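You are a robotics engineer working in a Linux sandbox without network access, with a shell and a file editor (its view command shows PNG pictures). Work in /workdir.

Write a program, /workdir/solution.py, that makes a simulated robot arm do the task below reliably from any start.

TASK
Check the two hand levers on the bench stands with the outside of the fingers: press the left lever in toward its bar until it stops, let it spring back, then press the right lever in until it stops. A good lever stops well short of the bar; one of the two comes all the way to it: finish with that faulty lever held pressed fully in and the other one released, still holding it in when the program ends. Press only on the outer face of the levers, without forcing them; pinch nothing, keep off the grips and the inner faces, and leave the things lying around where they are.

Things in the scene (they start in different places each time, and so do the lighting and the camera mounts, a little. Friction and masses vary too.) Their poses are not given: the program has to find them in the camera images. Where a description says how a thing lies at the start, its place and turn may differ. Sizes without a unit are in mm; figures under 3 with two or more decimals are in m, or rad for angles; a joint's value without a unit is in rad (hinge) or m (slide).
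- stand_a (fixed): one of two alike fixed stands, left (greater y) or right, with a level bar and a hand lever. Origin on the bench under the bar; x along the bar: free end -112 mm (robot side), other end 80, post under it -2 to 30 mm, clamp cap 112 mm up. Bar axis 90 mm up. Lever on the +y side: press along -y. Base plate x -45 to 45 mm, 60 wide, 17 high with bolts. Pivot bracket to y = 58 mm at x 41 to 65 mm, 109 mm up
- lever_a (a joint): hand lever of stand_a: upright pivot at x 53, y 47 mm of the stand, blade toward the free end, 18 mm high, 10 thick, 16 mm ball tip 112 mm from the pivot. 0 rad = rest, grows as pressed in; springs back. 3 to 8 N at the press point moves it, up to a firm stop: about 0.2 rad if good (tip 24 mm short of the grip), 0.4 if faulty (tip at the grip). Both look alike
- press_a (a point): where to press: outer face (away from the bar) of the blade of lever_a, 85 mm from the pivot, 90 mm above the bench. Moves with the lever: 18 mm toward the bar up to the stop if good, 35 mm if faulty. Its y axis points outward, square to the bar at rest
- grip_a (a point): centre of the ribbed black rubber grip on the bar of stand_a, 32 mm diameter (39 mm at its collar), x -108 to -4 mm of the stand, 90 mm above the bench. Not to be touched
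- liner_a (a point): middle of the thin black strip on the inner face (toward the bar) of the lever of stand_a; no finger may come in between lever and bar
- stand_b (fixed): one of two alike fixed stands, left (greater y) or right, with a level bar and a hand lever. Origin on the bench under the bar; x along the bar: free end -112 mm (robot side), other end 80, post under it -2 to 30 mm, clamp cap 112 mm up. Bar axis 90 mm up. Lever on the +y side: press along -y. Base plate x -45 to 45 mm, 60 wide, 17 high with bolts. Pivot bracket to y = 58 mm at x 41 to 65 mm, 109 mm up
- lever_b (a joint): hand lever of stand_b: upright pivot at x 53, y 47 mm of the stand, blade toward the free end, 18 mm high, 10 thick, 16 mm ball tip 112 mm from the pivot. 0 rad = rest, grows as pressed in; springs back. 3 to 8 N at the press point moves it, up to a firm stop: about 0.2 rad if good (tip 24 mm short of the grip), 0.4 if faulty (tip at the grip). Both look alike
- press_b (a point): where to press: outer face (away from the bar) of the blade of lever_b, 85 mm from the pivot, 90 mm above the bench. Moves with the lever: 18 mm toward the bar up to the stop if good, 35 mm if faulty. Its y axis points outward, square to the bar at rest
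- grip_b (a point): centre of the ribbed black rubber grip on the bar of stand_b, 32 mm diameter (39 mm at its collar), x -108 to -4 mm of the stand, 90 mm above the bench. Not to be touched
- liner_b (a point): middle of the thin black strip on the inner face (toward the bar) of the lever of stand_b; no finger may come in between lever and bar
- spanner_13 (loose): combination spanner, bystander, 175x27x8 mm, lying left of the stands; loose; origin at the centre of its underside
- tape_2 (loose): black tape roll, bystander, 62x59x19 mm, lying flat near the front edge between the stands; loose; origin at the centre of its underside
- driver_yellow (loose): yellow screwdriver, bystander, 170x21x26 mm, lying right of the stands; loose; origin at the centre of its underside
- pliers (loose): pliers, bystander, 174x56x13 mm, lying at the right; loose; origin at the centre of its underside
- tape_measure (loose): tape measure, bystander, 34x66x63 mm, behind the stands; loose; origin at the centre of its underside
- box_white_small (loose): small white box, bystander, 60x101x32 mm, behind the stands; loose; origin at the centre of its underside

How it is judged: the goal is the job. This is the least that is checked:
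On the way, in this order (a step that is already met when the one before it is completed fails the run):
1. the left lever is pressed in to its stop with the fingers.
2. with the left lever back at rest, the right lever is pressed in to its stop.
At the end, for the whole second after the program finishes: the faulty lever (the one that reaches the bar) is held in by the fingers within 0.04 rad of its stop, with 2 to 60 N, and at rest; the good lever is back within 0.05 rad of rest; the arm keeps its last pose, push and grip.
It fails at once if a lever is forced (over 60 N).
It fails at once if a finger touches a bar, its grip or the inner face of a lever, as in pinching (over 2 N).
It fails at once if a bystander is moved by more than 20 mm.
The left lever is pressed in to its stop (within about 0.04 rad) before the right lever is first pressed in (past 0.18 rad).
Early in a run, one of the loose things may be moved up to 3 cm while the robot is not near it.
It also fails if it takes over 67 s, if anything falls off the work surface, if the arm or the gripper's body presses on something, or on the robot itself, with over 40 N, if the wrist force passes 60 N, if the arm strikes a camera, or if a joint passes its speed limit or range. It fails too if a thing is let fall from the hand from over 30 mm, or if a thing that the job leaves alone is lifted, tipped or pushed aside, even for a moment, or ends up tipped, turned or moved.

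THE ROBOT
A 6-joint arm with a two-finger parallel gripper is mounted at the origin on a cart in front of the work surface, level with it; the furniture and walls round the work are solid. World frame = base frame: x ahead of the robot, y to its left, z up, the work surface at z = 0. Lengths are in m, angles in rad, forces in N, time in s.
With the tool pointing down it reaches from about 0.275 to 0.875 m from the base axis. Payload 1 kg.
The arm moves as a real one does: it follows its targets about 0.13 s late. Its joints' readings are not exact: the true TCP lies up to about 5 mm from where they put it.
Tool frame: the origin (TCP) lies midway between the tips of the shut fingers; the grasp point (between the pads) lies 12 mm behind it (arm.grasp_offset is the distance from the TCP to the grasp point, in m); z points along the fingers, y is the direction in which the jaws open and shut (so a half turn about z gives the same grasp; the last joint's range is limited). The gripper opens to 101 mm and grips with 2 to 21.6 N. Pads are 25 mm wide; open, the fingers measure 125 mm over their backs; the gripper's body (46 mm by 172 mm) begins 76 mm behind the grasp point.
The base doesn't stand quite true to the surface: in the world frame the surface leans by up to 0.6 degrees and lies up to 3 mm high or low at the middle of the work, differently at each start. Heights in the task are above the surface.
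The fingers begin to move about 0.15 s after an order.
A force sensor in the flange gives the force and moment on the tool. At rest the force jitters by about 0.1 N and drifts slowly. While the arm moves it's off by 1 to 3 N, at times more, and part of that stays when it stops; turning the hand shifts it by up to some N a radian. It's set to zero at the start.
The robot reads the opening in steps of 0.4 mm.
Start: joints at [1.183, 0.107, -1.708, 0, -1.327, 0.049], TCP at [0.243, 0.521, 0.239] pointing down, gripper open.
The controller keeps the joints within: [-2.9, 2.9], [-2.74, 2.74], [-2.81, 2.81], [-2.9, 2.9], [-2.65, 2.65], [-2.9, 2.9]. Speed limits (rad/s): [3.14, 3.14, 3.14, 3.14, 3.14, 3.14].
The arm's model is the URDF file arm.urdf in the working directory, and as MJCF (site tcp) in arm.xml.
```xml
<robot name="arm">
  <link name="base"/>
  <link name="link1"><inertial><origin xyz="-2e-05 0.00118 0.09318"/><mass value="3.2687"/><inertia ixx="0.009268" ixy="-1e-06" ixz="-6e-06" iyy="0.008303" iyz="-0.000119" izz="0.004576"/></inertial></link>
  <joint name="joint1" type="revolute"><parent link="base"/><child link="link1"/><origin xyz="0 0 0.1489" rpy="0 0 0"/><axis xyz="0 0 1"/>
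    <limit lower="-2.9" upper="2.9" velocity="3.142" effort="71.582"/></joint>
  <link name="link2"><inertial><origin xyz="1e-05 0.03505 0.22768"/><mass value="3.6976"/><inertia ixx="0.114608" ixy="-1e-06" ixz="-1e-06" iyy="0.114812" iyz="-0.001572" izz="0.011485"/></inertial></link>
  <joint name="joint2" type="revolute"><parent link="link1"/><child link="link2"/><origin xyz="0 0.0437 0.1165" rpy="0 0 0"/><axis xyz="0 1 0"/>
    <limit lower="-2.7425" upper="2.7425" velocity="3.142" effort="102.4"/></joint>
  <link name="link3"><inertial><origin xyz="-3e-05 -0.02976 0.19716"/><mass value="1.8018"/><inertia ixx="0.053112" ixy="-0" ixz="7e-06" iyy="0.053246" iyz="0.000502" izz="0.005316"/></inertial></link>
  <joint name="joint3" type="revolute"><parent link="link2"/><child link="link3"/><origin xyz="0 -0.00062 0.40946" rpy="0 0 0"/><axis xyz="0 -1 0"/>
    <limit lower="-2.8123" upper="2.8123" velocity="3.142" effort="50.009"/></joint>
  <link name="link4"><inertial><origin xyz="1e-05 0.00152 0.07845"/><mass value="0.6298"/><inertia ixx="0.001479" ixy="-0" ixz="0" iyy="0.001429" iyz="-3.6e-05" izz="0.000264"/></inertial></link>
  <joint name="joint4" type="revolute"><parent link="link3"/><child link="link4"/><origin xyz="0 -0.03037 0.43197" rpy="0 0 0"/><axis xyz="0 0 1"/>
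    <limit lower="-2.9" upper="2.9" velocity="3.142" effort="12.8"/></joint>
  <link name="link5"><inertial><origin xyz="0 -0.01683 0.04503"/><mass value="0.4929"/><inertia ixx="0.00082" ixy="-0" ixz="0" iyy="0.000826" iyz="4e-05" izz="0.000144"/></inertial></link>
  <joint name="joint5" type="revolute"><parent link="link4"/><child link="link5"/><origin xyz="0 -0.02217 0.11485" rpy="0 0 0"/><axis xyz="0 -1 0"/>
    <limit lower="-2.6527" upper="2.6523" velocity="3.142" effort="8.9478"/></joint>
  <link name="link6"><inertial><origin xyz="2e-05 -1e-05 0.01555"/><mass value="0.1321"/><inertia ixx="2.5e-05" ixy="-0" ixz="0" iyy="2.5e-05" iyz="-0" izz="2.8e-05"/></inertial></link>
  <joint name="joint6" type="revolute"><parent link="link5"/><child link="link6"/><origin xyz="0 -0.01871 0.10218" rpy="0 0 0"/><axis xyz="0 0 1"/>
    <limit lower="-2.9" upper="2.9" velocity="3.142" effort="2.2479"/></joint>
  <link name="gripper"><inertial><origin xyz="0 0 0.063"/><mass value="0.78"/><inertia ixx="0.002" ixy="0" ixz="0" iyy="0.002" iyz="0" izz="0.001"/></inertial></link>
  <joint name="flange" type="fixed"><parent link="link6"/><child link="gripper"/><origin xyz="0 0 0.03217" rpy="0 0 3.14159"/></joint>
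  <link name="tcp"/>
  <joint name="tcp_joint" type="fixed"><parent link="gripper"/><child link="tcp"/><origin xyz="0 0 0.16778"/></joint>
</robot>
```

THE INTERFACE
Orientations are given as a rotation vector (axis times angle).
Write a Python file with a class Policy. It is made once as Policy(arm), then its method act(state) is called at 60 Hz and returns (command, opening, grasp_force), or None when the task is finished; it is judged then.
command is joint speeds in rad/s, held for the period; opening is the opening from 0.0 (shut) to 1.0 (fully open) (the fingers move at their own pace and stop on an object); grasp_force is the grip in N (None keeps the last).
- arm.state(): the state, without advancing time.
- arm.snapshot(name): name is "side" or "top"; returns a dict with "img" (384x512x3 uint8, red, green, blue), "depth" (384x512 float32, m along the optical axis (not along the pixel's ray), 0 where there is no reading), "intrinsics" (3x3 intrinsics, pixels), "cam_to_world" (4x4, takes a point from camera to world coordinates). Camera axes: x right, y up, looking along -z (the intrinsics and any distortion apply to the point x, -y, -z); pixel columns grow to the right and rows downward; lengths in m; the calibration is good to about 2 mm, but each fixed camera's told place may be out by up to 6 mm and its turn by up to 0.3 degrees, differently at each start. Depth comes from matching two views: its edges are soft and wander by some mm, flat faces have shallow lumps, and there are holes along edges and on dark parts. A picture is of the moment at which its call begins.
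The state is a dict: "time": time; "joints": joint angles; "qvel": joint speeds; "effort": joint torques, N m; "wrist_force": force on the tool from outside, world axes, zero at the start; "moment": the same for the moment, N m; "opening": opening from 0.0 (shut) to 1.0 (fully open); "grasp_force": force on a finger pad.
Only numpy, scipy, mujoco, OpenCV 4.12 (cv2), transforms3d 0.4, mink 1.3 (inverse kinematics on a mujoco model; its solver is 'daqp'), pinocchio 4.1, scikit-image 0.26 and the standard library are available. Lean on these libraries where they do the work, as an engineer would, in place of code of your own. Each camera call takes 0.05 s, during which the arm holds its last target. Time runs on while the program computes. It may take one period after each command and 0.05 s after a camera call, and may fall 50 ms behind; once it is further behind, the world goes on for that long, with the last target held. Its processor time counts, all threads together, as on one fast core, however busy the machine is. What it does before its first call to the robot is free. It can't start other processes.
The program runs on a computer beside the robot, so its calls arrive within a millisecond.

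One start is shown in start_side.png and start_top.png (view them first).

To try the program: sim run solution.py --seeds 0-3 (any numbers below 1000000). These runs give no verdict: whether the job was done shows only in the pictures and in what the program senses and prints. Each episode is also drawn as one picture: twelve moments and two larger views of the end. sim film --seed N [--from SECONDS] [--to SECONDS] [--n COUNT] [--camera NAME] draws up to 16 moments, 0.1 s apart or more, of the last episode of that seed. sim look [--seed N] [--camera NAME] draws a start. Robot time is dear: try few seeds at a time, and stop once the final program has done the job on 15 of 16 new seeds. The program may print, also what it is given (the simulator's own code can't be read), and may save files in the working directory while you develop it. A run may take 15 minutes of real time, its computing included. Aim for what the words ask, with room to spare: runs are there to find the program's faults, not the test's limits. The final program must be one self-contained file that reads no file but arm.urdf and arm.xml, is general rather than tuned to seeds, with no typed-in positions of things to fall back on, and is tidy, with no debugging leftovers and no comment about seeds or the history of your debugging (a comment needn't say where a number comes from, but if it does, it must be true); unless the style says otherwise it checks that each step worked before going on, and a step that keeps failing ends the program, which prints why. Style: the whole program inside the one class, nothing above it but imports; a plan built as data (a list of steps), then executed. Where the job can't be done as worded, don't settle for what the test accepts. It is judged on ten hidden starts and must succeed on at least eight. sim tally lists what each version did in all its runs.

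View /workdir/start_side.png

View /workdir/start_top.png

```bash
cd /workdir; ls -la; cat arm.xml; sim --help; nproc
```

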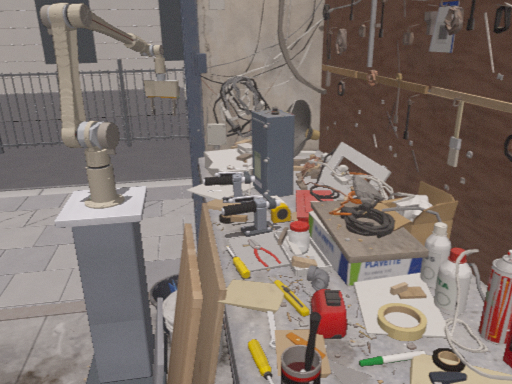

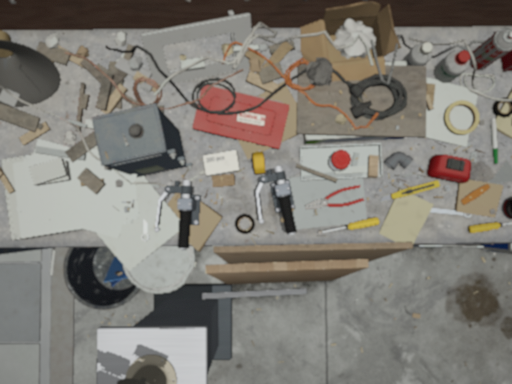

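```text
total 596
drwxr-xr-x  3 agent agent   4096 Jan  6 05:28 .
drwxr-xr-x 23 root  root    4096 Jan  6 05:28 ..
-rw-r--r--  1 agent agent   3043 Jan  1  1970 arm.urdf
-rw-r--r--  1 agent agent   2086 Jan  1  1970 arm.xml
drwxr-xr-x  2 agent agent   4096 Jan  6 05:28 pics
-rw-r--r--  1 agent agent 340872 Jan  1  1970 start_side.png
-rw-r--r--  1 agent agent 241907 Jan  1  1970 start_top.png
<mujoco model="arm">
  <compiler angle="radian" eulerseq="XYZ"/>
  <worldbody>
    <body name="link1" pos="0 0 0.1489" euler="0 0 0">
      <joint name="joint1" axis="0 0 1" range="-2.9 2.9" armature="0.785"/>
      <inertial pos="-2e-05 0.00118 0.09318" mass="3.2687" fullinertia="0.009268 0.008303 0.004576 -1e-06 -6e-06 -0.000119"/>
      <body name="link2" pos="0 0.0437 0.1165" euler="0 0 0">
        <joint name="joint2" axis="0 1 0" range="-2.7425 2.7425" armature="1.31"/>
        <inertial pos="1e-05 0.03505 0.22768" mass="3.6976" fullinertia="0.114608 0.114812 0.011485 -1e-06 -1e-06 -0.001572"/>
        <body name="link3" pos="0 -0.00062 0.40946" euler="0 0 0">
          <joint name="joint3" axis="0 -1 0" range="-2.8123 2.8123" armature="0.429"/>
          <inertial pos="-3e-05 -0.02976 0.19716" mass="1.8018" fullinertia="0.053112 0.053246 0.005316 -0 7e-06 0.000502"/>
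          <body name="link4" pos="0 -0.03037 0.43197" euler="0 0 0">
            <joint name="joint4" axis="0 0 1" range="-2.9 2.9" armature="0.0767"/>
            <inertial pos="1e-05 0.00152 0.07845" mass="0.6298" fullinertia="0.001479 0.001429 0.000264 -0 0 -3.6e-05"/>
            <body name="link5" pos="0 -0.02217 0.11485" euler="0 0 0">
              <joint name="joint5" axis="0 -1 0" range="-2.6527 2.6523" armature="0.0409"/>
              <inertial pos="0 -0.01683 0.04503" mass="0.4929" fullinertia="0.00082 0.000826 0.000144 -0 0 4e-05"/>
              <body name="link6" pos="0 -0.01871 0.10218" euler="0 0 0">
                <joint name="joint6" axis="0 0 1" range="-2.9 2.9" armature="0.00457"/>
                <inertial pos="2e-05 -1e-05 0.01555" mass="0.1321" fullinertia="2.5e-05 2.5e-05 2.8e-05 -0 0 -0"/>
                <body name="gripper" pos="0 0 0.03217" euler="0 0 3.14159">
                  <inertial pos="0 0 0.063" mass="0.78" diaginertia="0.002 0.002 0.001"/>
                  <site name="tcp" pos="0 0 0.16778"/>
                </body>
              </body>
            </body>
          </body>
        </body>
      </body>
    </body>
  </worldbody>
</mujoco>usage: sim [-h] {run,look,film,tally} ...

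positional arguments:
  {run,look,film,tally}

options:
  -h, --help            show this help message and exit
4
```

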